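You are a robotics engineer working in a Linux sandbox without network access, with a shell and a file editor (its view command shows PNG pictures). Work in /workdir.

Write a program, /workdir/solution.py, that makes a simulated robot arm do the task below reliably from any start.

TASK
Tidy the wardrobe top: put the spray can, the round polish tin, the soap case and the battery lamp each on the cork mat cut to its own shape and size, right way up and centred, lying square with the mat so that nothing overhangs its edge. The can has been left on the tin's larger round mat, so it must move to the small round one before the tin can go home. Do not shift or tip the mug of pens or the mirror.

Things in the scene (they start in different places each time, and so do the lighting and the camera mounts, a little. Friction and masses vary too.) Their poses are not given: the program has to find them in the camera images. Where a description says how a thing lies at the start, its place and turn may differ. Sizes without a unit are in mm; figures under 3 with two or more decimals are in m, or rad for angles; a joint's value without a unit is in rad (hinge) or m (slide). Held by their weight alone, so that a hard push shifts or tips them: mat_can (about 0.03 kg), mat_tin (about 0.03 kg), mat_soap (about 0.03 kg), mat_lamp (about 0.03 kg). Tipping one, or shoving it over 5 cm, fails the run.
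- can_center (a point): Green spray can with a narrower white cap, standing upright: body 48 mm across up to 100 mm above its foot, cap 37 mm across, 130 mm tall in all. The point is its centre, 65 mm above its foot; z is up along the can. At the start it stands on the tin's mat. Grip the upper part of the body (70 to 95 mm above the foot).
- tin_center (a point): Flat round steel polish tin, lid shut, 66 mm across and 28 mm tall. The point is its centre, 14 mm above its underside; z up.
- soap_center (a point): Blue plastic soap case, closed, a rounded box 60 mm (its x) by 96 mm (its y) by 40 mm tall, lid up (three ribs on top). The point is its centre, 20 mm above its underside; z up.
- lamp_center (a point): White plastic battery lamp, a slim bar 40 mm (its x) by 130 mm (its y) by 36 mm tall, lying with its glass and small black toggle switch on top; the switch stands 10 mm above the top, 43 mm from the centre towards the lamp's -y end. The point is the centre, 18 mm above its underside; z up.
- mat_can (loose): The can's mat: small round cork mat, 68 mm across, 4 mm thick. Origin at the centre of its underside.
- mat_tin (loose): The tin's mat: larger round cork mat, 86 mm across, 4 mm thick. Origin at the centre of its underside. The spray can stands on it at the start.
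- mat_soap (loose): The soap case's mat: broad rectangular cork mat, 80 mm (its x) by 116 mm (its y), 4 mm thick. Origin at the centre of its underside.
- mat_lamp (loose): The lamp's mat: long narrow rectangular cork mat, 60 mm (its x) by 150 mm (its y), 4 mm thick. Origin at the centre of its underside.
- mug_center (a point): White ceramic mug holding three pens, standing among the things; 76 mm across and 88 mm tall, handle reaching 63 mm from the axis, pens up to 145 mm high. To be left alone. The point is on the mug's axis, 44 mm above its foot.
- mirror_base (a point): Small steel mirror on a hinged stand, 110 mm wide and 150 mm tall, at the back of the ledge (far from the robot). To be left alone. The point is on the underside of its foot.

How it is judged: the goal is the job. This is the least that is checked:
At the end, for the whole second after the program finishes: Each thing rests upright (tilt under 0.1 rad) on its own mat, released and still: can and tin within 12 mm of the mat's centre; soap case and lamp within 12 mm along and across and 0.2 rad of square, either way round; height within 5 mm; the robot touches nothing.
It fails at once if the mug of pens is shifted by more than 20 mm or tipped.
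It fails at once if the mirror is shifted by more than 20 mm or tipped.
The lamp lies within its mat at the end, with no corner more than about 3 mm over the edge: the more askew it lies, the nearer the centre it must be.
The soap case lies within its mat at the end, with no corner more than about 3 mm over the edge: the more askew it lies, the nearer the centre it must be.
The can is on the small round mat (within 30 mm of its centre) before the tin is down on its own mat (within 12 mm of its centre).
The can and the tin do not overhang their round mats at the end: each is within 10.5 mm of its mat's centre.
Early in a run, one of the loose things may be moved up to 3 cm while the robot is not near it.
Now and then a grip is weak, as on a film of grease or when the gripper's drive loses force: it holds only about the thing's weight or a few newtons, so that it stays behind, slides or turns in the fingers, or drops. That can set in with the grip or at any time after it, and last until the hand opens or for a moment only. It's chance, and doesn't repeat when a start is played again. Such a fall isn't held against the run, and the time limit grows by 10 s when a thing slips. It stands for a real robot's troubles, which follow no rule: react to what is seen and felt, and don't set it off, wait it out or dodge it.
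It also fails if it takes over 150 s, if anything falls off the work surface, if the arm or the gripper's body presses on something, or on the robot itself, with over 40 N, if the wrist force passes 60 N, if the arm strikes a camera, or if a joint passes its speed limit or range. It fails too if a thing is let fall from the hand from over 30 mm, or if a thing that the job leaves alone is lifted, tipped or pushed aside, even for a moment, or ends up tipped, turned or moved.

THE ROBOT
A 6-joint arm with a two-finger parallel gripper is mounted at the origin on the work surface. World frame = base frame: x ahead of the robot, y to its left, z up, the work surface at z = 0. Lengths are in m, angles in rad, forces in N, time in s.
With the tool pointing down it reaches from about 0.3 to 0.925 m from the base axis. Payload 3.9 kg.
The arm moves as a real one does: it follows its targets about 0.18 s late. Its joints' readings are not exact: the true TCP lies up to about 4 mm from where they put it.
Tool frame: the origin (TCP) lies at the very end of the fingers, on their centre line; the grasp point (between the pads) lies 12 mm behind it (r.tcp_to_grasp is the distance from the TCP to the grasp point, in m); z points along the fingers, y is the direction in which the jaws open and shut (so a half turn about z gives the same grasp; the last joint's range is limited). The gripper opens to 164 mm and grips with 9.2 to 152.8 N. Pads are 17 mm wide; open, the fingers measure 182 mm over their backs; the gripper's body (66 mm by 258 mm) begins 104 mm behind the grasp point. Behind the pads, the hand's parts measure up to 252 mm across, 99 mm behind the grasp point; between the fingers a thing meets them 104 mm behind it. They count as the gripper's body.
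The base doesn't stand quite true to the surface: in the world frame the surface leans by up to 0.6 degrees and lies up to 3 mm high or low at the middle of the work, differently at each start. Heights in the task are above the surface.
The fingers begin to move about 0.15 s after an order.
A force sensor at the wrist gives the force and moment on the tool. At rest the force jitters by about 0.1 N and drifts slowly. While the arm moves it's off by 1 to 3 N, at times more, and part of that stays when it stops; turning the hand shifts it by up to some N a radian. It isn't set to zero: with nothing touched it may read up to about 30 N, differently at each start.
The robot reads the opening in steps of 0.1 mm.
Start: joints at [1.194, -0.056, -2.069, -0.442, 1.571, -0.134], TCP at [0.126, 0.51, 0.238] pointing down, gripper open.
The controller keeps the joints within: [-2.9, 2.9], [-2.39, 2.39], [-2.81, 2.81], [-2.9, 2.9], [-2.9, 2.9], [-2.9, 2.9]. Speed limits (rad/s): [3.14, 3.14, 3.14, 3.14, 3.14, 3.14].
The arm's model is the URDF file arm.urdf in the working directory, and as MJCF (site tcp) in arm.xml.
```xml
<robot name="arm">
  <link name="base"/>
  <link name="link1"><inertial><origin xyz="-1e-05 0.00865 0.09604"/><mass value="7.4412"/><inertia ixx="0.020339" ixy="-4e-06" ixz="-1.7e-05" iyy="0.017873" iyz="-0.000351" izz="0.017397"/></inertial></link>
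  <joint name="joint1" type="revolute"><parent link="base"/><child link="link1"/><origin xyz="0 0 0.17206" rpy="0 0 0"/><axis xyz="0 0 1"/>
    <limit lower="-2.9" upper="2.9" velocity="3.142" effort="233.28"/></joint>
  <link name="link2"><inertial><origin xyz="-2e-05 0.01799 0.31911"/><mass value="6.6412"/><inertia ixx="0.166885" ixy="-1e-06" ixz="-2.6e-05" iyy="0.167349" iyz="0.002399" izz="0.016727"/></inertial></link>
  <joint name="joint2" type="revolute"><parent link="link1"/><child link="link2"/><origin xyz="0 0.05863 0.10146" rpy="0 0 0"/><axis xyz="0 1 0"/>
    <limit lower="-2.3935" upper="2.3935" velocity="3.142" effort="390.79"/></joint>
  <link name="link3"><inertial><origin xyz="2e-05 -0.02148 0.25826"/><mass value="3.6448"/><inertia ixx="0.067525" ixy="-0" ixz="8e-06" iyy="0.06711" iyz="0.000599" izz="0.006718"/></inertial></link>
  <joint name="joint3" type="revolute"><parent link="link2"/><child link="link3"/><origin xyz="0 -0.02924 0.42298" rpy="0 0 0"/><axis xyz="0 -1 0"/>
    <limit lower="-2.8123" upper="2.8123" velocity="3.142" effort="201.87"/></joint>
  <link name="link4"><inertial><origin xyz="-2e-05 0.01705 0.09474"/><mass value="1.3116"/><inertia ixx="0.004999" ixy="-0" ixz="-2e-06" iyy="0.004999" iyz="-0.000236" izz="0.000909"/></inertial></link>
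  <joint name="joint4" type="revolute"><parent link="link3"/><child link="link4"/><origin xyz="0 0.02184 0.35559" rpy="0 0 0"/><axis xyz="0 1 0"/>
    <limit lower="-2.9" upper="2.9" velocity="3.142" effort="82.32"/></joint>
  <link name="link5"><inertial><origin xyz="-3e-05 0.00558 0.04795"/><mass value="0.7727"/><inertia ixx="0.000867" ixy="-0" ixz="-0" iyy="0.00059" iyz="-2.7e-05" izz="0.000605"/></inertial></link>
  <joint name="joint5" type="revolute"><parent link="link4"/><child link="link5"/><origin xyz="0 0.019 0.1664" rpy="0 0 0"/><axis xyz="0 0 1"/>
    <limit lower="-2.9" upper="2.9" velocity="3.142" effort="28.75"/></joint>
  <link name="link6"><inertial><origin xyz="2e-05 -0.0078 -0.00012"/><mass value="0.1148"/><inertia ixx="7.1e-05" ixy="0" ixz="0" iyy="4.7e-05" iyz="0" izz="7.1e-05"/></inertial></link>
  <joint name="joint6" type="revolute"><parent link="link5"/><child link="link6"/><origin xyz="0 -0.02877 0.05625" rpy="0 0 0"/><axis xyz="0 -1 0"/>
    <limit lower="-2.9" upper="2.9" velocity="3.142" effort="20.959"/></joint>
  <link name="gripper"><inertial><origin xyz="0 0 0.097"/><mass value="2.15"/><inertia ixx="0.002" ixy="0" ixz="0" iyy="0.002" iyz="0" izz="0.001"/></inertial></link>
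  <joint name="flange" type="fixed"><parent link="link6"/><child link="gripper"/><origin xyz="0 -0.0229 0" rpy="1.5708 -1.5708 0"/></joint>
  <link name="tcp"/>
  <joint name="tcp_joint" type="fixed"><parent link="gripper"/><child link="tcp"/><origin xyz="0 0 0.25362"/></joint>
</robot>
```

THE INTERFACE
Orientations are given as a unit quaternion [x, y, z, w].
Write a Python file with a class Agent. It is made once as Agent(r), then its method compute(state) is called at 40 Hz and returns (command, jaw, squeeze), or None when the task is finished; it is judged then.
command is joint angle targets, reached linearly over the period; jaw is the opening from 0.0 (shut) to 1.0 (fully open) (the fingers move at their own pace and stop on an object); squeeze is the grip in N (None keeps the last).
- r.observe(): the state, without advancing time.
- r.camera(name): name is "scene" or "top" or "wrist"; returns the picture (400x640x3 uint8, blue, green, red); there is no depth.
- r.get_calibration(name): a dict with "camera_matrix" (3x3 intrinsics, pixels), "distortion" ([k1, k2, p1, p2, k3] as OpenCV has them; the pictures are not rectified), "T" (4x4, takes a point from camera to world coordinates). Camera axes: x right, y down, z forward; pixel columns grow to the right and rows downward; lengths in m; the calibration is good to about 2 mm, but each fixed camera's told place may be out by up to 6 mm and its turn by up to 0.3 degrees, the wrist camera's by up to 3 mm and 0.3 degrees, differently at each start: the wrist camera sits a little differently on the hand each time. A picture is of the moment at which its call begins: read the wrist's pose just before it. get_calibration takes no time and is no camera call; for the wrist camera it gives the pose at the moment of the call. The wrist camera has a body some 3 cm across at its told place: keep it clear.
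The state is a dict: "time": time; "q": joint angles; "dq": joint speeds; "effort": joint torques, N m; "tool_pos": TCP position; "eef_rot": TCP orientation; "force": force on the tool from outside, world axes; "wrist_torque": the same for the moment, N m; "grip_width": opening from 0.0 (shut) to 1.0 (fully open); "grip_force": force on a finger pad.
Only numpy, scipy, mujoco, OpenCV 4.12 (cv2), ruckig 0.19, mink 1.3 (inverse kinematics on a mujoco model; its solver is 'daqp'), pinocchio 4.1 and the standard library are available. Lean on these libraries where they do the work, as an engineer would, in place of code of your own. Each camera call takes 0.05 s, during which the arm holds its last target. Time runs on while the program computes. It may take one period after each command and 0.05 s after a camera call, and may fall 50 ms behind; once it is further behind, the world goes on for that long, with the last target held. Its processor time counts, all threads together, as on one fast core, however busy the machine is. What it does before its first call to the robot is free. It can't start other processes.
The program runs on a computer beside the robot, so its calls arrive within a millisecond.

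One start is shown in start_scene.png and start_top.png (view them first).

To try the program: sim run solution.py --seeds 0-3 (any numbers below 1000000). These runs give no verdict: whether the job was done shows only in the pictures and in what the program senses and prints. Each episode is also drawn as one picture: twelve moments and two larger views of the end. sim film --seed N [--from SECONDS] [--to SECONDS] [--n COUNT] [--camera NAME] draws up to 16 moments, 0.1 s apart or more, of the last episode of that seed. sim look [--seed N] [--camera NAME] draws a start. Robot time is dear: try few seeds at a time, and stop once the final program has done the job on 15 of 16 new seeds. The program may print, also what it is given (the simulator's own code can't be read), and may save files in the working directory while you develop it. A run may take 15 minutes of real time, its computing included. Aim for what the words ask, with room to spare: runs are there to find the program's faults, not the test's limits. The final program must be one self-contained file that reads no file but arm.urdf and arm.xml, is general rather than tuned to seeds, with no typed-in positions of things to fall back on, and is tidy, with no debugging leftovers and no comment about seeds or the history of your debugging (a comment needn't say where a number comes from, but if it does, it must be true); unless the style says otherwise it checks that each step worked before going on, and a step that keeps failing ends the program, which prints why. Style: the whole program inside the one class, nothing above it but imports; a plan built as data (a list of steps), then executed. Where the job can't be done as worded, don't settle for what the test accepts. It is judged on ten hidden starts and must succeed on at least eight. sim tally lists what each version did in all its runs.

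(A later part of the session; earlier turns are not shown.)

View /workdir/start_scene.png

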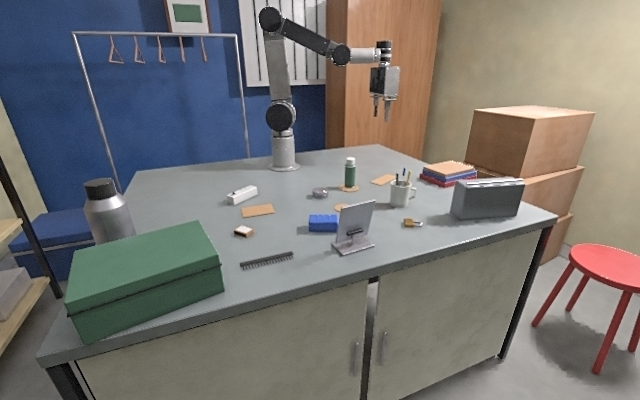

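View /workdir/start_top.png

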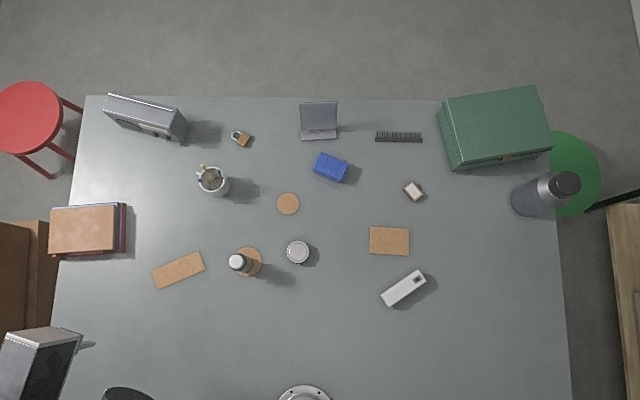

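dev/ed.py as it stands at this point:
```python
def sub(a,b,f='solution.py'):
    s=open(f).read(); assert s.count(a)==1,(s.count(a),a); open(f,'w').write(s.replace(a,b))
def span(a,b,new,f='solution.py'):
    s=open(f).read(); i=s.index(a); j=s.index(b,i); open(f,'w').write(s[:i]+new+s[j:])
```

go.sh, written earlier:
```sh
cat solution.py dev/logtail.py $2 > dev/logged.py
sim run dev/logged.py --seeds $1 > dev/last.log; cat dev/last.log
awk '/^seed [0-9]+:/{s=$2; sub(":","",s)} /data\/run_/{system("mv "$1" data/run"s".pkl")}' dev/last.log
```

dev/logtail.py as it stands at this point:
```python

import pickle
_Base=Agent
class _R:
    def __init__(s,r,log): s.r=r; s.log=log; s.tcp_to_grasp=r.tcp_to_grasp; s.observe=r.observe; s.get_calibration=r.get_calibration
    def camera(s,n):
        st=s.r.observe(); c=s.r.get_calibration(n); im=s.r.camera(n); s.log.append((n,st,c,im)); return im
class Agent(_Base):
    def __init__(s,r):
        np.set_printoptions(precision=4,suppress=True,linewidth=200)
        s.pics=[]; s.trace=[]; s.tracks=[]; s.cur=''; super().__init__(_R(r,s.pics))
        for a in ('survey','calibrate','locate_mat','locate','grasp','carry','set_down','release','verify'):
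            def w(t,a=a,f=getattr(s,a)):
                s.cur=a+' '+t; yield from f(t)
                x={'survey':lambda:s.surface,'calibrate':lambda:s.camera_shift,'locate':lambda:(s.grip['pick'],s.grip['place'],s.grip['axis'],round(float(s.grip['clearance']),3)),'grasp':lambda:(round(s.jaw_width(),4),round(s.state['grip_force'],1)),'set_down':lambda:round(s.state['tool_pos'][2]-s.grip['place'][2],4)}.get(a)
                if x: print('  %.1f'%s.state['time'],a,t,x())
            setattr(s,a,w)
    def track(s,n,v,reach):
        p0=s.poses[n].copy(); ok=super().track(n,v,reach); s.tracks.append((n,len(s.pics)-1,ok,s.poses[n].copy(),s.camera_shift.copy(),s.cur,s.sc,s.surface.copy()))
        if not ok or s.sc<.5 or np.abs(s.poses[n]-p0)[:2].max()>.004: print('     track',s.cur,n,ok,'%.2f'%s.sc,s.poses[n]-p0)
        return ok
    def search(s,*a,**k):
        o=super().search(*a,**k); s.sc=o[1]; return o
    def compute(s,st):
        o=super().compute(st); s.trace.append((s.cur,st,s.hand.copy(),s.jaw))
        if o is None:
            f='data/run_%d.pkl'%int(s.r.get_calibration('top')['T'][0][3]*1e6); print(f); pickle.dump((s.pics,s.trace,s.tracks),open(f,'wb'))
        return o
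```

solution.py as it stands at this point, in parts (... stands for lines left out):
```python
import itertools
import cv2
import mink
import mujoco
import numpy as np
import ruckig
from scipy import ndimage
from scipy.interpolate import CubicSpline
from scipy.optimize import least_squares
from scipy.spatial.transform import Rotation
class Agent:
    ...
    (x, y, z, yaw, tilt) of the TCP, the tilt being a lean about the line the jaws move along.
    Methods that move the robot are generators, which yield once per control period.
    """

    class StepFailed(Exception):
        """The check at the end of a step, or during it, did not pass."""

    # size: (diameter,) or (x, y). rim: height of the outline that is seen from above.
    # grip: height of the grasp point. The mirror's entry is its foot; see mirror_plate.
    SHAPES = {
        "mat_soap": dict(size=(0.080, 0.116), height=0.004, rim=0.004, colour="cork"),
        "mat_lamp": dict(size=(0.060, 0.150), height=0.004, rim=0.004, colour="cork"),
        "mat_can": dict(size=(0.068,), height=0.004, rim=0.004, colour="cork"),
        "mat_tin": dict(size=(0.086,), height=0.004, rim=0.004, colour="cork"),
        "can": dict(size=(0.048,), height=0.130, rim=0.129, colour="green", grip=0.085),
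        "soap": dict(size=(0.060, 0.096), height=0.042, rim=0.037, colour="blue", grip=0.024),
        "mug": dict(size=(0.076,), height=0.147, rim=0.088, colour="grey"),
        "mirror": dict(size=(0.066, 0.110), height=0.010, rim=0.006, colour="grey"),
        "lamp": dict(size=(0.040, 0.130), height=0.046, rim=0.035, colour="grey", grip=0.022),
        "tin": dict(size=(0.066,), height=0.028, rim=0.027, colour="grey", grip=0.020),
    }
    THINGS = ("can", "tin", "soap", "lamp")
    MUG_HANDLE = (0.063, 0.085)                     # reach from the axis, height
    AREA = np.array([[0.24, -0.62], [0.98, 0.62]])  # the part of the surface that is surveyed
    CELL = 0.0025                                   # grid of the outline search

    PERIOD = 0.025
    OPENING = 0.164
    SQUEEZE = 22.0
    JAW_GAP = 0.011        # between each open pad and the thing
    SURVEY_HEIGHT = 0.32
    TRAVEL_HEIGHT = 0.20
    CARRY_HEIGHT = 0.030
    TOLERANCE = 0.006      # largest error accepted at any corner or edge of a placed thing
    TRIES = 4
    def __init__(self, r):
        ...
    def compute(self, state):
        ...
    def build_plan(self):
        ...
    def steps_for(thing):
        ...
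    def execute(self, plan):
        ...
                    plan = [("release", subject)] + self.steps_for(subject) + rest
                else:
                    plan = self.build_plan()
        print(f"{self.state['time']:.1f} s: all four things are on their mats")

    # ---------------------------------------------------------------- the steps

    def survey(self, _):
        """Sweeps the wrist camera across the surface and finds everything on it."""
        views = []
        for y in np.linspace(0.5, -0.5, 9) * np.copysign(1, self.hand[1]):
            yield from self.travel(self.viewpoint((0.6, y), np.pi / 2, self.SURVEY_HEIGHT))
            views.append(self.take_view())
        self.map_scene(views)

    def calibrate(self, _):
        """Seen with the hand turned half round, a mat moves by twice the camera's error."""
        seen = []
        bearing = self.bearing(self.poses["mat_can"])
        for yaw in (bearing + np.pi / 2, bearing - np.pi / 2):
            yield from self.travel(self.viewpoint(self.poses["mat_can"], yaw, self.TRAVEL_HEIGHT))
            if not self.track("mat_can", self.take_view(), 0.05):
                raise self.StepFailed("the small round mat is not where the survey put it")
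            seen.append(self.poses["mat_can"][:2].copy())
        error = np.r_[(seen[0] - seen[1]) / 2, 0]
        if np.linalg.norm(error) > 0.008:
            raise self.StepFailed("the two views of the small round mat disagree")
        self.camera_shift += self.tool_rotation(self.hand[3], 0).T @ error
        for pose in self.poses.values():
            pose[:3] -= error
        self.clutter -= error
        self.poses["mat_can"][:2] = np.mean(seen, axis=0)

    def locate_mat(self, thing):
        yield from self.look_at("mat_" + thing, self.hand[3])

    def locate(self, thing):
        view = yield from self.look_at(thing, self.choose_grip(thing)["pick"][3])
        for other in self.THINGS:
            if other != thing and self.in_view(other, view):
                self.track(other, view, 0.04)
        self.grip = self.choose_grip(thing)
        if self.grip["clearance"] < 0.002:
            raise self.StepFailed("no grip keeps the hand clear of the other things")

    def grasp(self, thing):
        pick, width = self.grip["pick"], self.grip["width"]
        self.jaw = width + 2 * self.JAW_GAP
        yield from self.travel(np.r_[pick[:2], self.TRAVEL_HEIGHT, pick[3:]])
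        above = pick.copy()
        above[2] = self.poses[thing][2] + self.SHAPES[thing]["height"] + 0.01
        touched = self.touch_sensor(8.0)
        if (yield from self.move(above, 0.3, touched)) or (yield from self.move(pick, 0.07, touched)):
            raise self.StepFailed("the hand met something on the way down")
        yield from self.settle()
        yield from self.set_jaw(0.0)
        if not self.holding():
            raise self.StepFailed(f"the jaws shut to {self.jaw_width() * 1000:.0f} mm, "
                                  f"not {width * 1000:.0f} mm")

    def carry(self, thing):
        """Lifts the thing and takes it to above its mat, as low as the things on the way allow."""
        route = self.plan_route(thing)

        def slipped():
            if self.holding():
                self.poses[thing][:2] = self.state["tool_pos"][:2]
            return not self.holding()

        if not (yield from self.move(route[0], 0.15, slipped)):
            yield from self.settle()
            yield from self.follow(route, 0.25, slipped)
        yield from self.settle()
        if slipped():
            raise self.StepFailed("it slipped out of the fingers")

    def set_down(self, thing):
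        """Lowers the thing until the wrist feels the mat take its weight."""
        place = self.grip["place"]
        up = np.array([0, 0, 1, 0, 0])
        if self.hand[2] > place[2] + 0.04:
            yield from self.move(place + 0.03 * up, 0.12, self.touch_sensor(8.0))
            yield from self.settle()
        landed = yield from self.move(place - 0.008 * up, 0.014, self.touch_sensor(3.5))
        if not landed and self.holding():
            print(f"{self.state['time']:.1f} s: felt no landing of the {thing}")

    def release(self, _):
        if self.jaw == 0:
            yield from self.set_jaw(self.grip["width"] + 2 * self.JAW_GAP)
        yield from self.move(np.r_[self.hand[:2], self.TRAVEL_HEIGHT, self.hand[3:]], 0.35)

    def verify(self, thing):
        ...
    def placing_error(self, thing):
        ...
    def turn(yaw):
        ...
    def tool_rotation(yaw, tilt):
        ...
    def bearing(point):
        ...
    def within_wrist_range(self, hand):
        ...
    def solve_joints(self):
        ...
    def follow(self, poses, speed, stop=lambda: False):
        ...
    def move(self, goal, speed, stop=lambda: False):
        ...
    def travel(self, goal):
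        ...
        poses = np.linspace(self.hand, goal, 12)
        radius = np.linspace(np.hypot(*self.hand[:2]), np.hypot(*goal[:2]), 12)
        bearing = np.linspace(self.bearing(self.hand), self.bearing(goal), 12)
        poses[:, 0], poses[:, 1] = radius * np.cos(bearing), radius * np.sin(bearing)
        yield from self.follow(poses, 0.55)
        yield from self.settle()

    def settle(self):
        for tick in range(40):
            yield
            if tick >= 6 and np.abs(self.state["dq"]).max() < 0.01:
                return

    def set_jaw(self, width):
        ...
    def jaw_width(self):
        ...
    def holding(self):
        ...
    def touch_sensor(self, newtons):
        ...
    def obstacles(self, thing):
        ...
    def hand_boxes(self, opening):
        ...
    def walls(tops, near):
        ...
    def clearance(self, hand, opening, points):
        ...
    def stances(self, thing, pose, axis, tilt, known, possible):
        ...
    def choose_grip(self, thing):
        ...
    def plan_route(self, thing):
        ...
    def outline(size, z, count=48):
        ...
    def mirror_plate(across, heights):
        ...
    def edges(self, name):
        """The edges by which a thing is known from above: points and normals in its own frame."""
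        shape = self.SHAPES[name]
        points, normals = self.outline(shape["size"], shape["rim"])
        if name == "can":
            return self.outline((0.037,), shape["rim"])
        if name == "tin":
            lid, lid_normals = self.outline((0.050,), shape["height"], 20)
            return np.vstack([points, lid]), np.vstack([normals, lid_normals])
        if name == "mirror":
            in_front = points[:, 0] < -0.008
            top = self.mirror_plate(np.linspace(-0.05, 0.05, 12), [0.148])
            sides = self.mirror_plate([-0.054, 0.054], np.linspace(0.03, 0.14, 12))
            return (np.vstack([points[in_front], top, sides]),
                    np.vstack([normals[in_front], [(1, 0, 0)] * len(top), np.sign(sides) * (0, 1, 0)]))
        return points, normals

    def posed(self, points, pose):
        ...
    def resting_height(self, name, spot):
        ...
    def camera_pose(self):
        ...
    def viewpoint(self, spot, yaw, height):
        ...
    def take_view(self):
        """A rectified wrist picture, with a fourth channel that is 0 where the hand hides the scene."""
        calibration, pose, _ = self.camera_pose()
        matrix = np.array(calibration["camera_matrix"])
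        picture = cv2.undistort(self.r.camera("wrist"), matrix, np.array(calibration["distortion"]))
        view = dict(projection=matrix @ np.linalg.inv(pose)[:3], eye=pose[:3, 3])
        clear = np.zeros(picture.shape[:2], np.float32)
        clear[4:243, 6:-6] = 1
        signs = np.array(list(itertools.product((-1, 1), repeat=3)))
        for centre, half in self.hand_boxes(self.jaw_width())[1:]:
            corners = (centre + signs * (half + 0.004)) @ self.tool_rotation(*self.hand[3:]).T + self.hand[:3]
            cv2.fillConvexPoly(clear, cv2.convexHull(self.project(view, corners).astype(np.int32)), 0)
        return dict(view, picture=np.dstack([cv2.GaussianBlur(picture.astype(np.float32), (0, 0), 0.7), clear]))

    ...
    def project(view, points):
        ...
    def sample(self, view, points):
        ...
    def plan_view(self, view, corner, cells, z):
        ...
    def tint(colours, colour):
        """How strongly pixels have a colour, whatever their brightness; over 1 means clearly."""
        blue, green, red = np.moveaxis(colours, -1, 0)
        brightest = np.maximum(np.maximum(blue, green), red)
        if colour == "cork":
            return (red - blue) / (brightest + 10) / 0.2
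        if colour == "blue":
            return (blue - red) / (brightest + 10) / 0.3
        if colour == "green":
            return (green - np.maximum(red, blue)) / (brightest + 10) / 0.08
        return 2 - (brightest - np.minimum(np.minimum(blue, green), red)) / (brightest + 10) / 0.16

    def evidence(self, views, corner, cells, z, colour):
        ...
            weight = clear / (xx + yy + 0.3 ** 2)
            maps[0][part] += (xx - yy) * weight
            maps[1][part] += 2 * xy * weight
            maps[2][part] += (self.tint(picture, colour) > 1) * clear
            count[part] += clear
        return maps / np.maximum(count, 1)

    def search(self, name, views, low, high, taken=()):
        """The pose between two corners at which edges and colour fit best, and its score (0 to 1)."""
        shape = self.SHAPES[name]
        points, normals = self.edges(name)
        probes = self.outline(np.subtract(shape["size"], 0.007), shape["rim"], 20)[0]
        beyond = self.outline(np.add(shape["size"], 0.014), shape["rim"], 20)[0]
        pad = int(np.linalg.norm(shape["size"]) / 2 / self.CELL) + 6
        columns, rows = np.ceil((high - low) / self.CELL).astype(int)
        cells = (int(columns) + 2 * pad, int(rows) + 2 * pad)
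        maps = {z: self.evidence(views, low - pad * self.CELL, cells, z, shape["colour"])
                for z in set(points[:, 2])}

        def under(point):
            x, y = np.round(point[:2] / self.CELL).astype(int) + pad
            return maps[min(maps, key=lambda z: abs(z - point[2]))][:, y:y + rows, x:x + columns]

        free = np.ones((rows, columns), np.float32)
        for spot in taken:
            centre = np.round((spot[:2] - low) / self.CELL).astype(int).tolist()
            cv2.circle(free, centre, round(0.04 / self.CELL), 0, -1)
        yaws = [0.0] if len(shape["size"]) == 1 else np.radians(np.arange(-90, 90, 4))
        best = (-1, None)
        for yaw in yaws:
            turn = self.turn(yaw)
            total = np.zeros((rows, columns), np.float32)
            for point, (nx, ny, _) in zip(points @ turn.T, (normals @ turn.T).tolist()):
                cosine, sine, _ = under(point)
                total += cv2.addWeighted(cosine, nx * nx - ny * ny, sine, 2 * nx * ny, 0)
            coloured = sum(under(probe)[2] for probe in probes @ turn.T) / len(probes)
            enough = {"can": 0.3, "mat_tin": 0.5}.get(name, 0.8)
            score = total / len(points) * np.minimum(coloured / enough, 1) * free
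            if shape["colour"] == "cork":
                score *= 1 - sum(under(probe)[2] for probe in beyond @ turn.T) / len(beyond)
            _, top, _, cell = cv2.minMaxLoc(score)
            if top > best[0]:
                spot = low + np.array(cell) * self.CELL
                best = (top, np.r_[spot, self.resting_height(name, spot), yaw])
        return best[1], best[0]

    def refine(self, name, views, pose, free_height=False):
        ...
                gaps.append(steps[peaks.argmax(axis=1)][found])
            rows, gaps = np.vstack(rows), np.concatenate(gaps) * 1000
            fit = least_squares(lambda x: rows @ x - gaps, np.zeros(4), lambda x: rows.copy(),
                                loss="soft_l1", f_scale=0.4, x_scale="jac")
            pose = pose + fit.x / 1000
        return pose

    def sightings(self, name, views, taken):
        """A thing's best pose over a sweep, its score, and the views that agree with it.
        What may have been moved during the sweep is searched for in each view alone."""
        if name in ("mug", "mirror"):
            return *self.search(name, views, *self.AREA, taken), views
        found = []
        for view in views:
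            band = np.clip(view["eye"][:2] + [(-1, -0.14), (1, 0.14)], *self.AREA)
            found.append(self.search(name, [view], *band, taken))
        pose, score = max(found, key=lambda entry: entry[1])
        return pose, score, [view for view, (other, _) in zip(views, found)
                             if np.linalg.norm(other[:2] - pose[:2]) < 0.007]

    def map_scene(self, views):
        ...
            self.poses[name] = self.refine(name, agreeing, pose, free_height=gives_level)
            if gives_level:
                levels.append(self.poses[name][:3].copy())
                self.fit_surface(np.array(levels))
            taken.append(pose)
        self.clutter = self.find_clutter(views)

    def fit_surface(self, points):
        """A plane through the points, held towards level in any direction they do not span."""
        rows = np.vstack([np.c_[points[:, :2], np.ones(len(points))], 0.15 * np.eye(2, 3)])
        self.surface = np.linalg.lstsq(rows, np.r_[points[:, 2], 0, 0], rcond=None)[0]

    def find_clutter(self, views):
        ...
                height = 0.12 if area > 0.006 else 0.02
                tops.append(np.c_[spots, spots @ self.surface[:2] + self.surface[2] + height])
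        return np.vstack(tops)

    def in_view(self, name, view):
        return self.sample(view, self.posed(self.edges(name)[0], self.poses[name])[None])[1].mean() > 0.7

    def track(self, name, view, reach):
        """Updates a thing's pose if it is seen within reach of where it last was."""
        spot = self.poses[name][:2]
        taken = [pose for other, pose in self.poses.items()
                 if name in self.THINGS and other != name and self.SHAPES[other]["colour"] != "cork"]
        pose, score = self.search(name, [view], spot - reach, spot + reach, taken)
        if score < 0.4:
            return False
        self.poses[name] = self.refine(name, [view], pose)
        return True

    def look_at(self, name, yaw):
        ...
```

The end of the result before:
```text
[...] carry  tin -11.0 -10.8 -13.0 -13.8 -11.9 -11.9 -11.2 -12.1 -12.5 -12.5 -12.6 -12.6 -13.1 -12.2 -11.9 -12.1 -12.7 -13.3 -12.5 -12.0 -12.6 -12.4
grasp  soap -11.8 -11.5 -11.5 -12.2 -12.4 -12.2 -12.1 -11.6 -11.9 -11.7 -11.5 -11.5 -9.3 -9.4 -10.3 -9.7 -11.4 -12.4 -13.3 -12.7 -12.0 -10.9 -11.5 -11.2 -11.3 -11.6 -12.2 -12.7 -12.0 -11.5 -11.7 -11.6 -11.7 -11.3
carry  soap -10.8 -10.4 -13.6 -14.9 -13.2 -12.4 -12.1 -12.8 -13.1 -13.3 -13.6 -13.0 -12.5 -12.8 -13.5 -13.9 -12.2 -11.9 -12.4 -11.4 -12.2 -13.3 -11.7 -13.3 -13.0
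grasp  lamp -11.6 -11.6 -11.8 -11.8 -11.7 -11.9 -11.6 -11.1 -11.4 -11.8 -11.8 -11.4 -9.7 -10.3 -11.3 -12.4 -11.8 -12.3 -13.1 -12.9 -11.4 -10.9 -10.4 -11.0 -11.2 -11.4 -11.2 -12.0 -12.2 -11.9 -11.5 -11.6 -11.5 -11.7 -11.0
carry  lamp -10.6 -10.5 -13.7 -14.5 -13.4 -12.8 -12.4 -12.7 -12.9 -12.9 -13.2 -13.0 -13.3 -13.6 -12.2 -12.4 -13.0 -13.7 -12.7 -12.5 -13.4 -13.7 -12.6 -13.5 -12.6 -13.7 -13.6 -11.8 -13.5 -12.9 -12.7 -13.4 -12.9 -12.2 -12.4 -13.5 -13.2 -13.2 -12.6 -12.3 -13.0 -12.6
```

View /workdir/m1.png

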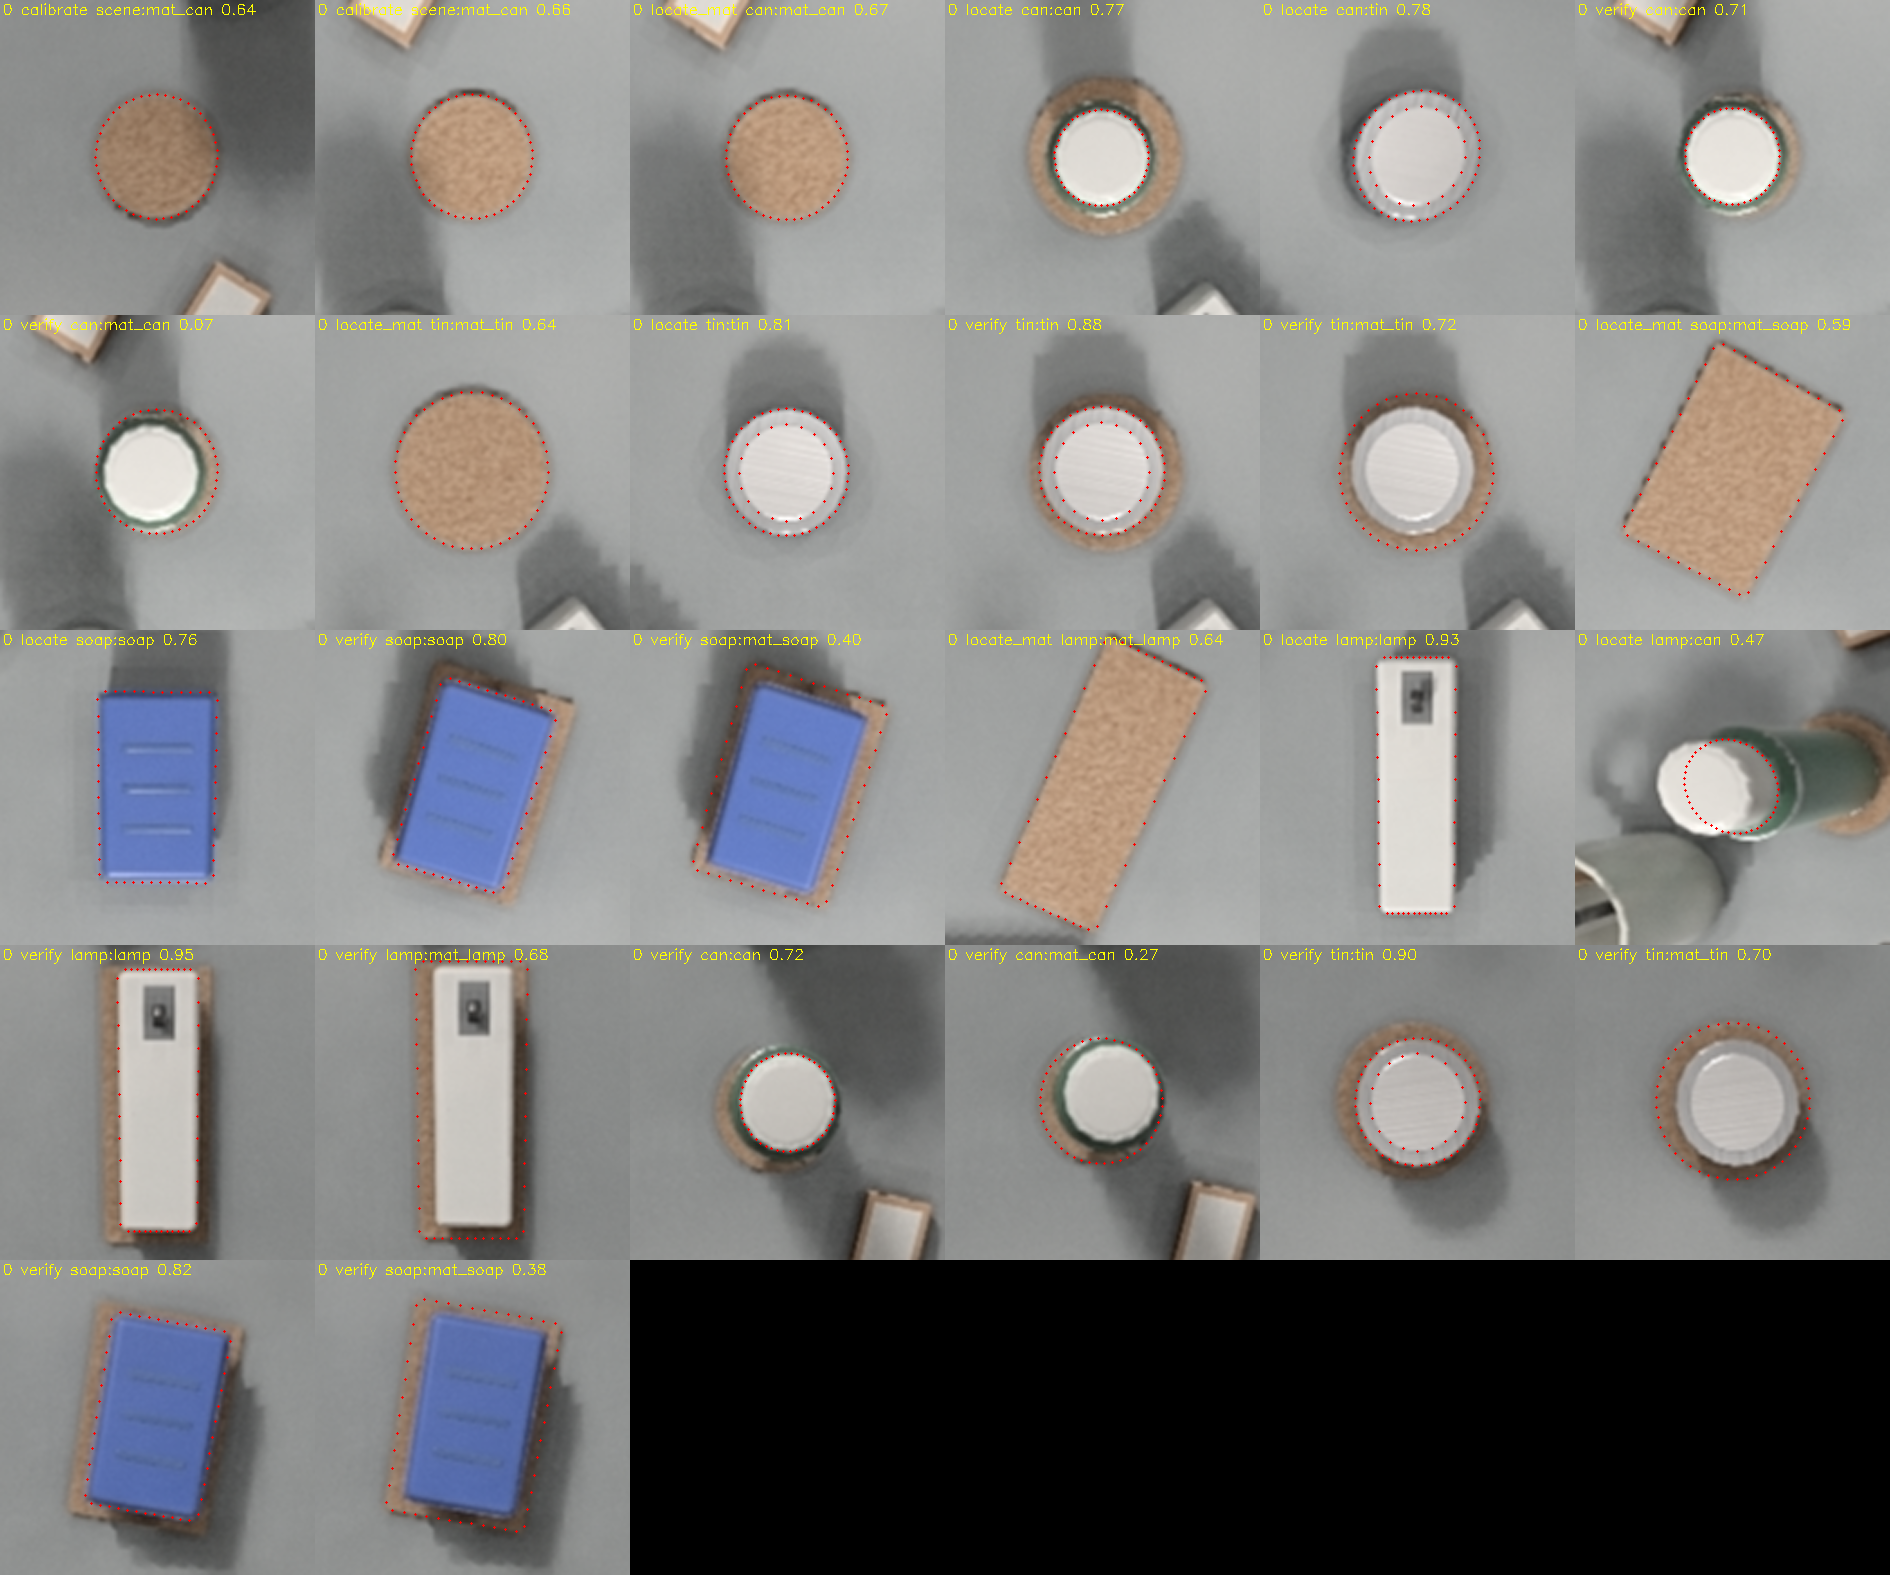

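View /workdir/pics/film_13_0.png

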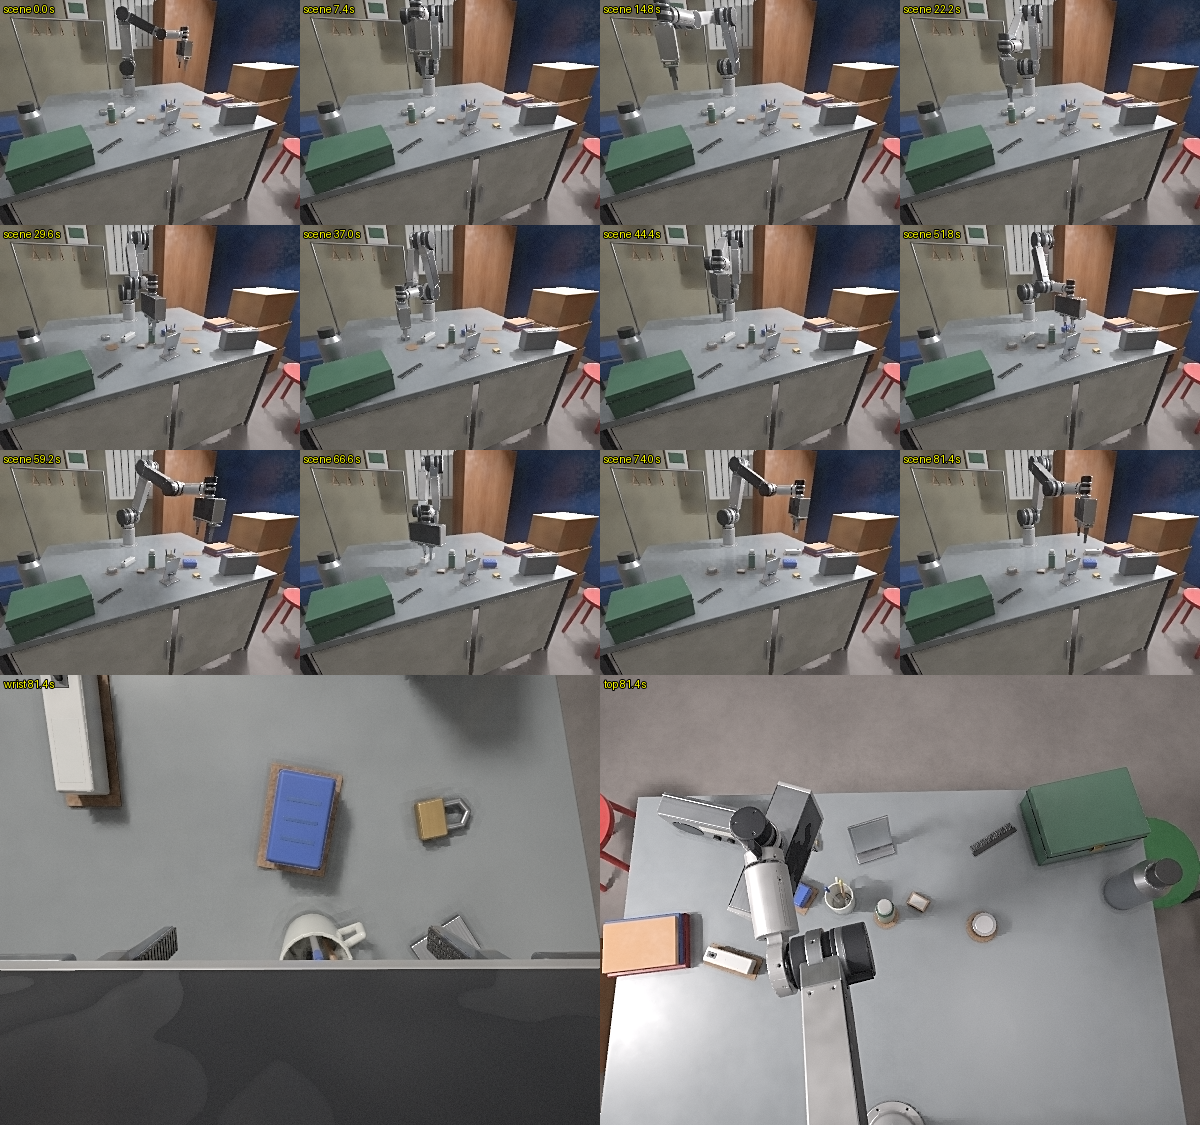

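```bash
cd /workdir; python3 - <<'E'
import sys; sys.path.insert(0,'dev')
from ed import *
span("    def survey(self","    def calibrate",'''    def survey(self, _):
        self.map_scene((yield from self.sweep()))

''')
span("    def locate_mat","        self.grip = self.choose_grip(thing)\n",'''    def locate_mat(self, thing):
        """A mat that its thing already partly covers may be too hidden to be measured again."""
        mat = "mat_" + thing
        if np.linalg.norm(self.poses[thing][:2] - self.poses[mat][:2]) < 0.08:
            self.track(mat, (yield from self.view_from_above(mat, self.hand[3])), 0.04)
        else:
            yield from self.look_at(mat, self.hand[3])

    def locate(self, thing):
        view = yield from self.look_at(thing, self.choose_grip(thing)["pick"][3])
        for waiting in self.THINGS[self.THINGS.index(thing) + 1:]:
            if self.in_view(waiting, view):
                self.track(waiting, view, 0.04)
''')
sub('''f"not {width * 1000:.0f} mm")
''','''f"not {width * 1000:.0f} mm")
        if self.state["grip_force"] < self.SQUEEZE / 2:
            raise self.StepFailed(f"the jaws press with only {self.state['grip_force']:.1f} N")
''')
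span("        if slipped():\n            raise","    def release",'''        if slipped():
            if self.jaw_width() > 0.01:
                yield from self.lower(self.grip["pick"][2] - 0.004)
            raise self.StepFailed("it slipped in the fingers")

    def set_down(self, _):
        place = self.grip["place"]
        if self.hand[2] > place[2] + 0.04:
            yield from self.move(place + (0, 0, 0.03, 0, 0), 0.12, self.touch_sensor(8.0))
            yield from self.settle()
        if not (yield from self.lower(place[2] - 0.006)):
            print(f"{self.state['time']:.1f} s: no landing was felt; the camera has to decide")

''')
sub("    def settle(self):",'''    def lower(self, floor):
        """Creeps down, at most to a height, until the wrist feels a lasting push from below."""
        touched = self.touch_sensor(3.0)
        while (yield from self.move(np.r_[self.hand[:2], floor, self.hand[3:]], 0.012, touched)):
            self.hand[2] = self.state["tool_pos"][2] - 0.0005
            yield from self.settle()
            if touched():
                return True
        return False

    def settle(self):''')
sub('''            return self.outline((0.037,), shape["rim"])
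        if name == "tin":
            lid, lid_normals = self.outline((0.050,), shape["height"], 20)
            return np.vstack([points, lid]), np.vstack([normals, lid_normals])
''','''            cap, cap_normals = self.outline((0.037,), shape["height"] - 0.001)
            return np.vstack([points[::2], cap]), np.vstack([normals[::2], cap_normals])
        if name == "tin":
            lid, lid_normals = self.outline((0.050,), shape["height"], 20)
            return np.vstack([points, lid]), np.vstack([normals, lid_normals])
''')
sub("rim=0.129","rim=0.100")
sub('''        probes = self.outline(np.subtract(shape["size"], 0.007), shape["rim"], 20)[0]''','''        probes = self.outline(np.subtract(shape["size"], 0.005), shape["rim"], 20)[0]''')
sub('{"can": 0.3, "mat_tin": 0.5}.get(name, 0.8)','{"green": 0.25, "cork": 0.5}.get(shape["colour"], 0.8)')
sub("/ (brightest + 10) / 0.08","/ (brightest + 10) / 0.05")
sub('''        return dict(view, picture=np.dstack([cv2.GaussianBlur(picture.astype(np.float32), (0, 0), 0.7), clear]))''','''        picture = cv2.GaussianBlur(picture.astype(np.float32), (0, 0), 0.7)
        pixels = picture[::4, ::4][clear[::4, ::4] > 0] + 1
        cast = np.median(pixels / pixels.mean(axis=1, keepdims=True), axis=0)
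        return dict(view, picture=np.dstack([picture / cast, clear]))''')
sub('"""A rectified wrist picture, with a fourth channel that is 0 where the hand hides the scene."""','"""A rectified, white-balanced wrist picture. Its fourth channel is 0 where the hand is."""')
s=open('solution.py').read()
s=s[:s.index("    def track(self")]+'''    def others(self, name):
        """Where the other mats are, for a mat, or the other solids, for a solid."""
        return [pose for other, pose in self.poses.items()
                if other != name and other.startswith("mat_") == name.startswith("mat_")]

    def track(self, name, view, reach):
        """Updates a thing's pose if it is seen within reach of where it last was."""
        spot = self.poses[name][:2]
        pose, score = self.search(name, [view], spot - reach, spot + reach)
        if score < self.SHAPES[name]["sure"]:
            return False
        self.poses[name] = self.refine(name, [view], pose)
        return True

    def sweep(self):
        """Pictures of the whole surface, taken in a row from the side the hand is on."""
        self.jaw = self.OPENING
        views = []
        for y in np.linspace(0.5, -0.5, 9) * np.copysign(1, self.hand[1]):
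            yield from self.travel(self.viewpoint((0.6, y), np.pi / 2, self.SURVEY_HEIGHT))
            views.append(self.take_view())
        return views

    def view_from_above(self, name, yaw):
        """A picture from straight above a thing, with the hand as near a given yaw as it can be."""
        self.jaw = self.OPENING
        for change in sorted(np.linspace(-3, 3, 21), key=abs):
            hand = self.viewpoint(self.poses[name], yaw + change, self.TRAVEL_HEIGHT)
            if (self.within_wrist_range(hand) and 0.35 < np.hypot(*hand[:2]) < 0.86
                    and abs(hand[1]) < self.AREA[1, 1] - 0.12):
                yield from self.travel(hand)
                return self.take_view()
        raise self.StepFailed(f"the {name} is out of reach")

    def look_at(self, name, yaw):
        """Measures a thing from straight above, sweeping the surface for it if it has gone."""
        swept = False
        for _ in range(4):
            spot = self.poses[name][:2].copy()
            view = yield from self.view_from_above(name, yaw)
            if self.track(name, view, 0.12):
                if np.linalg.norm(self.poses[name][:2] - spot) < 0.015:
                    return view
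            elif swept:
                break
            else:
                self.poses[name], _ = self.find(name, (yield from self.sweep()))
                swept = True
        raise self.StepFailed(f"the {name} cannot be made out from close by")
'''
open('solution.py','w').write(s)
sub("low, high, taken=()):","low, high):")
sub("for spot in taken:","for spot in self.others(name):")
span("    def sightings","    def fit_surface",'''    def find(self, name, views):
        """A thing's best pose over a sweep, and the views that agree with it.
        What may have been moved during the sweep is searched for in each view alone."""
        if name in ("mug", "mirror"):
            found = [self.search(name, views, *self.AREA)] * len(views)
        else:
            bands = [np.clip(view["eye"][:2] + [(-1, -0.14), (1, 0.14)], *self.AREA) for view in views]
            found = [self.search(name, [view], *band) for view, band in zip(views, bands)]
        pose, score = max(found, key=lambda entry: entry[1])
        if score < 0.8 * self.SHAPES[name]["sure"]:
            raise self.StepFailed(f"the {name} cannot be found, or has fallen over")
        return pose, [view for view, (other, _) in zip(views, found)
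                      if np.linalg.norm(other[:2] - pose[:2]) < 0.007]

    def map_scene(self, views):
        """Finds the mats, from their parallax the surface, and then everything that stands on it."""
        self.poses, levels = {}, []
        for name in self.SHAPES:
            pose, agreeing = self.find(name, views)
            gives_level = name.startswith("mat_") and len(agreeing) > 1
            self.poses[name] = self.refine(name, agreeing, pose, free_height=gives_level)
            if gives_level:
                levels.append(self.poses[name][:3].copy())
                self.fit_surface(np.array(levels))
        self.clutter = self.find_clutter(views)

''')
span("    # size: (diameter,)","    THINGS =",'''    # size: (diameter,) or (x, y). rim: height of the outline that is seen from above.
    # sure: least score for a sighting. grip: height of the grasp point.
    # The mirror's entry is its foot; see mirror_plate.
    SHAPES = {
        "mat_soap": dict(size=(0.080, 0.116), height=0.004, rim=0.004, colour="cork", sure=0.38),
        "mat_lamp": dict(size=(0.060, 0.150), height=0.004, rim=0.004, colour="cork", sure=0.38),
        "mat_can": dict(size=(0.068,), height=0.004, rim=0.004, colour="cork", sure=0.38),
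        "mat_tin": dict(size=(0.086,), height=0.004, rim=0.004, colour="cork", sure=0.35),
        "can": dict(size=(0.048,), height=0.130, rim=0.100, colour="green", sure=0.42, grip=0.085),
        "soap": dict(size=(0.060, 0.096), height=0.042, rim=0.037, colour="blue", sure=0.45, grip=0.024),
        "mug": dict(size=(0.076,), height=0.147, rim=0.088, colour="grey", sure=0.50),
        "mirror": dict(size=(0.066, 0.110), height=0.010, rim=0.006, colour="grey", sure=0.40),
        "lamp": dict(size=(0.040, 0.130), height=0.046, rim=0.035, colour="grey", sure=0.50, grip=0.022),
        "tin": dict(size=(0.066,), height=0.028, rim=0.027, colour="grey", sure=0.45, grip=0.020),
    }
''')
span("    o='';SS","    print(o)",'''    o='';P=a.poses;a.poses={};S=a.search;L=[]
    def srch(*x): r=S(*x);L.append(r[1]);return r
    a.search=srch
    def sc(n):
        L.clear()
        try:a.find(n,V)
        except a.StepFailed:pass
        return max(L)
    for n in P:
        s1=sc(n);a.poses[n+'x']=P[n];s2=sc(n);del a.poses[n+'x'];a.poses[n]=P[n]
        o+=' %s %.2f/%.2f'%(n,s1,s2)
''','dev/off.py')
sub("if o is None:","if o is None or (st['time']>148 and not hasattr(s,'dumped')):\n            s.dumped=1",'dev/logtail.py')
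E
export OMP_NUM_THREADS=1 OPENBLAS_NUM_THREADS=1; python3 dev/off.py | grep -v axis; sh dev/go.sh 1-4
```

```text
seed 0 cpu 3.2 [-0.004   0.0048  0.002 ] res [-0.4512  0.5044  0.384  -0.0532]
 mat_soap 0.57/0.34 mat_lamp 0.61/0.46 mat_can 0.58/0.27 mat_tin 0.53/0.20 can 0.87/0.22 soap 0.68/0.32 mug 0.66/0.45 mirror 0.63/0.43 lamp 0.91/0.60 tin 0.75/0.53
seed 1 cpu 3.08 [-0.0002 -0.0027 -0.0036] res [ 0.5115 -0.3407  0.0576 -0.1707]
 mat_soap 0.79/0.34 mat_lamp 0.79/0.46 mat_can 0.74/0.28 mat_tin 0.50/0.17 can 0.64/0.39 soap 0.65/0.16 mug 0.81/0.43 mirror 0.80/0.37 lamp 0.85/0.65 tin 0.84/0.40
seed 2 cpu 3.13 [ 0.0014  0.0079 -0.0074] res [ 0.658   0.3852 -0.658  -0.    ]
 mat_soap 0.64/0.35 mat_lamp 0.70/0.49 mat_can 0.65/0.34 mat_tin 0.56/0.19 can 0.87/0.29 soap 0.69/0.33 mug 0.61/0.33 mirror 0.70/0.37 lamp 0.90/0.55 tin 0.64/0.52
seed 3 cpu 3.19 [ 0.0005  0.0027 -0.0051] res [ 0.1089  0.6718  0.7162 -0.1089]
 mat_soap 0.63/0.33 mat_lamp 0.61/0.42 mat_can 0.63/0.30 mat_tin 0.50/0.19 can 0.85/0.26 soap 0.67/0.20 mug 0.68/0.38 mirror 0.71/0.37 lamp 0.92/0.53 tin 0.78/0.51
seed 4 cpu 3.03 [-0.0083  0.0014  0.0004] res [ 0.7828  0.4917 -1.1171 -0.1574]
 mat_soap 0.57/0.32 mat_lamp 0.67/0.43 mat_can 0.65/0.26 mat_tin 0.52/0.19 can 0.80/0.22 soap 0.63/0.14 mug 0.73/0.40 mirror 0.67/0.46 lamp 0.92/0.52 tin 0.75/0.39
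seed 5 cpu 3.0 [-0.0035  0.0055 -0.0032] res [-0.3658 -2.8525 -1.0974  0.3658]
 mat_soap 0.83/0.40 mat_lamp 0.79/0.53 mat_can 0.82/0.30 mat_tin 0.55/0.16 can 0.62/0.38 soap 0.69/0.31 mug 0.62/0.37 mirror 0.73/0.44 lamp 0.80/0.57 tin 0.67/0.44
seed 6 cpu 3.12 [ 0.     -0.0008  0.0006] res [-0.3972 -0.0613 -0.0601  0.0613]
 mat_soap 0.64/0.33 mat_lamp 0.61/0.49 mat_can 0.65/0.27 mat_tin 0.53/0.22 can 0.86/0.20 soap 0.65/0.13 mug 0.66/0.38 mirror 0.65/0.34 lamp 0.86/0.49 tin 0.80/0.54
seed 7 cpu 3.0 [ 0.0027  0.012  -0.0043] res [-0.7799 -0.0446 -1.0534  1.098 ]
 mat_soap 0.61/0.32 mat_lamp 0.59/0.42 mat_can 0.61/0.26 mat_tin 0.53/0.23 can 0.85/0.23 soap 0.74/0.19 mug 0.65/0.36 mirror 0.71/0.51 lamp 0.89/0.56 tin 0.73/0.53
seed 8 cpu 3.01 [-0.      0.     -0.0047] res [ 4.6596  4.6596  0.     -0.    ]
 mat_soap 0.80/0.33 mat_lamp 0.76/0.46 mat_can 0.77/0.31 mat_tin 0.37/0.18 can 0.81/0.31 soap 0.69/0.21 mug 0.64/0.41 mirror 0.64/0.45 lamp 0.92/0.56 tin 0.86/0.57
seed 9 cpu 3.12 [-0.0034 -0.0048 -0.0024] res [ 3.9734  0.2076 -0.5796  0.372 ]
 mat_soap 0.74/0.37 mat_lamp 0.76/0.52 mat_can 0.76/0.28 mat_tin 0.46/0.17 can 0.76/0.32 soap 0.63/0.11 mug 0.66/0.43 mirror 0.59/0.37 lamp 0.89/0.48 tin 0.72/0.44
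seed 1: ran (83.66 s, 3.33 s of it while the program computed)
  peaks (forces smoothed over 0.04 s; joint_speed as a share of its limit): {'wrist_N': 22.09, 'joint_speed': 0.58}
  printed:
      10.6 survey scene [ 0.0007 -0.0008 -0.0042]
         track calibrate scene mat_can True 0.76 [-0.0083 -0.0189 -0.0001 -0.    ]
         track calibrate scene mat_can True 0.80 [ 0.0052  0.0051 -0.     -0.    ]
      18.9 calibrate scene [0.0013 0.0034 0.    ]
      21.3 locate can (array([ 0.4544, -0.2792,  0.0739, -1.0472,  0.    ]), array([ 0.4148,  0.174 ,  0.0735, -1.0472,  0.    ]), 0, 0.067)
      24.8 grasp can (0.0474, 21.9)
      31.1 set_down can 0.0008
         track verify can mat_can False 0.17 [0. 0. 0. 0.]
    33.5 s: the can is on its mat to 2.3 mm
      37.4 locate tin (array([ 0.4706,  0.2816,  0.0044, -1.5708,  0.    ]), array([ 0.4544, -0.2861,  0.0089, -1.5708,  0.    ]), 0, 0.022)
      40.7 grasp tin (0.0657, 22.0)
      47.7 set_down tin 0.0
    50.2 s: the tin is on its mat to 2.1 mm
      52.8 locate soap (array([ 0.5871, -0.3851,  0.009 , -1.3992,  0.    ]), array([ 0.5537, -0.1241,  0.0128, -1.5265,  0.    ]), 0, 0.064)
      56.2 grasp soap (0.0599, 22.0)
      61.6 set_down soap 0.0012
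         track verify soap mat_soap True 0.42 [ 0.0004  0.0001  0.     -0.0027]
    64.1 s: the soap is on its mat to 1.8 mm
         track locate lamp lamp True 0.87 [-0.     -0.0044  0.      0.0294]
      66.8 locate lamp (array([ 0.7142, -0.0382,  0.0068, -1.9349,  0.    ]), array([ 0.6186,  0.1345,  0.0106, -1.6131,  0.    ]), 0, 0.018)
      70.3 grasp lamp (0.0399, 21.9)
      75.3 set_down lamp 0.0014
    77.8 s: the lamp is on its mat to 2.8 mm
         track verify can mat_can False 0.05 [0. 0. 0. 0.]
    79.1 s: the can is on its mat to 2.3 mm
    80.9 s: the tin is on its mat to 2.1 mm
         track verify soap mat_soap True 0.47 [-0.     -0.      0.      0.0022]
    82.2 s: the soap is on its mat to 1.8 mm
    82.2 s: all four things are on their mats
    data/run_351432.pkl
seed 2: ran (86.11 s, 3.68 s of it while the program computed)
  peaks (forces smoothed over 0.04 s; joint_speed as a share of its limit): {'wrist_N': 21.14, 'joint_speed': 0.58}
  printed:
      10.6 survey scene [-0.0002  0.0104 -0.0069]
      18.6 calibrate scene [ 0.0017 -0.0002 -0.    ]
      20.4 locate can (array([ 0.6316, -0.162 ,  0.0688, -1.5708,  0.    ]), array([ 0.4973,  0.0201,  0.0707, -1.5708,  0.    ]), 0, 0.062)
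      23.9 grasp can (0.0473, 22.0)
      29.3 set_down can -0.0001
         track verify can mat_can False 0.29 [0. 0. 0. 0.]
    31.6 s: the can is on its mat to 2.1 mm
      34.2 locate tin (array([ 0.7061,  0.0907,  0.0024, -1.5708,  0.    ]), array([ 0.6355, -0.1623,  0.0038, -1.5708,  0.    ]), 0, 0.037)
      37.5 grasp tin (0.0656, 22.0)
      44.0 set_down tin 0.0011
    46.5 s: the tin is on its mat to 1.8 mm
      49.7 locate soap (array([ 0.6482, -0.0104,  0.0056, -1.4547,  0.2   ]), array([ 0.5447,  0.2917,  0.0127, -1.9198,  0.2   ]), 0, 0.017)
      53.3 grasp soap (0.0599, 22.0)
      59.4 set_down soap -0.0006
    62.1 s: the soap is on its mat to 0.9 mm
      65.5 locate lamp (array([ 0.5395, -0.2833,  0.0005, -1.7335,  0.    ]), array([ 0.3994,  0.3489,  0.0112, -1.4365,  0.    ]), 0, 0.075)
      69.0 grasp lamp (0.0399, 22.0)
      77.5 set_down lamp -0.0019
    80.0 s: the lamp is on its mat to 2.2 mm
         track verify can mat_can False 0.21 [0. 0. 0. 0.]
    81.5 s: the can is on its mat to 2.0 mm
    82.9 s: the tin is on its mat to 1.7 mm
    84.6 s: the soap is on its mat to 1.0 mm
    84.6 s: all four things are on their mats
    data/run_350722.pkl
seed 3: ran (84.73 s, 3.48 s of it while the program computed)
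  peaks (forces smoothed over 0.04 s; joint_speed as a share of its limit): {'wrist_N': 20.98, 'joint_speed': 0.59}
  printed:
      10.6 survey scene [ 0.0062  0.0068 -0.0099]
      18.6 calibrate scene [-0.0001  0.0016  0.    ]
      20.7 locate can (array([ 0.5637, -0.3462,  0.0687, -1.5708,  0.    ]), array([ 0.4655,  0.0262,  0.0707, -1.5708,  0.    ]), 0, 0.064)
      24.2 grasp can (0.0474, 22.0)
      30.3 set_down can -0.0008
         track verify can mat_can False 0.11 [0. 0. 0. 0.]
    32.6 s: the can is on its mat to 1.7 mm
      35.5 locate tin (array([ 0.5929, -0.1189,  0.0014, -1.5708,  0.    ]), array([ 0.5603, -0.3406,  0.0038, -1.5708,  0.    ]), 0, 0.035)
      38.8 grasp tin (0.0656, 22.0)
      45.2 set_down tin 0.0004
    47.7 s: the tin is on its mat to 1.5 mm
      51.4 locate soap (array([ 0.4315, -0.2166,  0.0038, -1.7546,  0.    ]), array([ 0.6634,  0.214 ,  0.0121, -1.5499,  0.    ]), 0, 0.042)
      54.9 grasp soap (0.0599, 22.0)
      61.5 set_down soap -0.0021
         track verify soap mat_soap True 0.47 [ 0.0003  0.0002 -0.      0.0018]
    63.9 s: the soap is on its mat to 1.2 mm
      66.7 locate lamp (array([ 0.5396,  0.3154,  0.006 , -1.0635,  0.    ]), array([ 0.6783,  0.0022,  0.0088, -1.1105,  0.    ]), 0, 0.04)
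      70.2 grasp lamp (0.0399, 22.0)
      76.0 set_down lamp 0.0014
    78.4 s: the lamp is on its mat to 1.7 mm
         track verify can mat_can False -0.00 [0. 0. 0. 0.]
    79.7 s: the can is on its mat to 1.7 mm
    81.3 s: the tin is on its mat to 1.6 mm
         track verify soap mat_soap True 0.45 [-0.0002 -0.     -0.     -0.0034]
    83.3 s: the soap is on its mat to 1.2 mm
    83.3 s: all four things are on their mats
    data/run_353866.pkl
seed 4: ran (90.16 s, 3.51 s of it while the program computed)
  peaks (forces smoothed over 0.04 s; joint_speed as a share of its limit): {'wrist_N': 24.57, 'joint_speed': 0.57}
  printed:
      10.6 survey scene [-0.0102  0.001   0.0012]
      18.3 calibrate scene [-0.0007  0.0014  0.    ]
      21.0 locate can (array([ 0.5387,  0.4482,  0.0737, -0.7854,  0.    ]), array([ 0.6305, -0.1816,  0.0722, -0.7854,  0.    ]), 0, 0.1)
      24.4 grasp can (0.0477, 22.0)
      31.2 set_down can 0.0023
         track verify can mat_can False -0.00 [0. 0. 0. 0.]
    33.6 s: the can is on its mat to 1.0 mm
      37.1 locate tin (array([ 0.6406,  0.1336,  0.0033, -1.0472,  0.    ]), array([ 0.5393,  0.4459,  0.0087, -1.0472,  0.    ]), 0, 0.058)
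      40.4 grasp tin (0.0657, 22.0)
      46.9 set_down tin -0.0015
    49.5 s: the tin is on its mat to 1.8 mm
      53.7 locate soap (array([ 0.3852, -0.255 ,  0.0095, -2.2227,  0.    ]), array([ 0.5406, -0.2842,  0.0119, -1.5876,  0.    ]), 0, 0.021)
      57.1 grasp soap (0.0599, 22.0)
      62.5 set_down soap -0.0001
         track verify soap mat_soap True 0.49 [ 0.0004 -0.0002 -0.     -0.0004]
    64.9 s: the soap is on its mat to 1.1 mm
      69.2 locate lamp (array([ 0.4374, -0.3854,  0.0069, -0.9201,  0.    ]), array([ 0.363 ,  0.2515,  0.0123, -1.6949,  0.    ]), 0, 0.043)
      72.6 grasp lamp (0.0399, 22.0)
      79.9 set_down lamp -0.0011
    82.4 s: the lamp is on its mat to 1.5 mm
         track verify can mat_can False -0.00 [0. 0. 0. 0.]
    84.2 s: the can is on its mat to 1.1 mm
    86.4 s: the tin is on its mat to 1.8 mm
         track verify soap mat_soap True 0.47 [-0.0002  0.0001 -0.      0.0027]
    88.7 s: the soap is on its mat to 1.4 mm
    88.7 s: all four things are on their mats
    data/run_349609.pkl
seed 1 drawn, picture: /workdir/pics/film_17_1.png
seed 2 drawn, picture: /workdir/pics/film_17_2.png
seed 3 drawn, picture: /workdir/pics/film_17_3.png
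seed 4 drawn, picture: /workdir/pics/film_17_4.png
4 run
```

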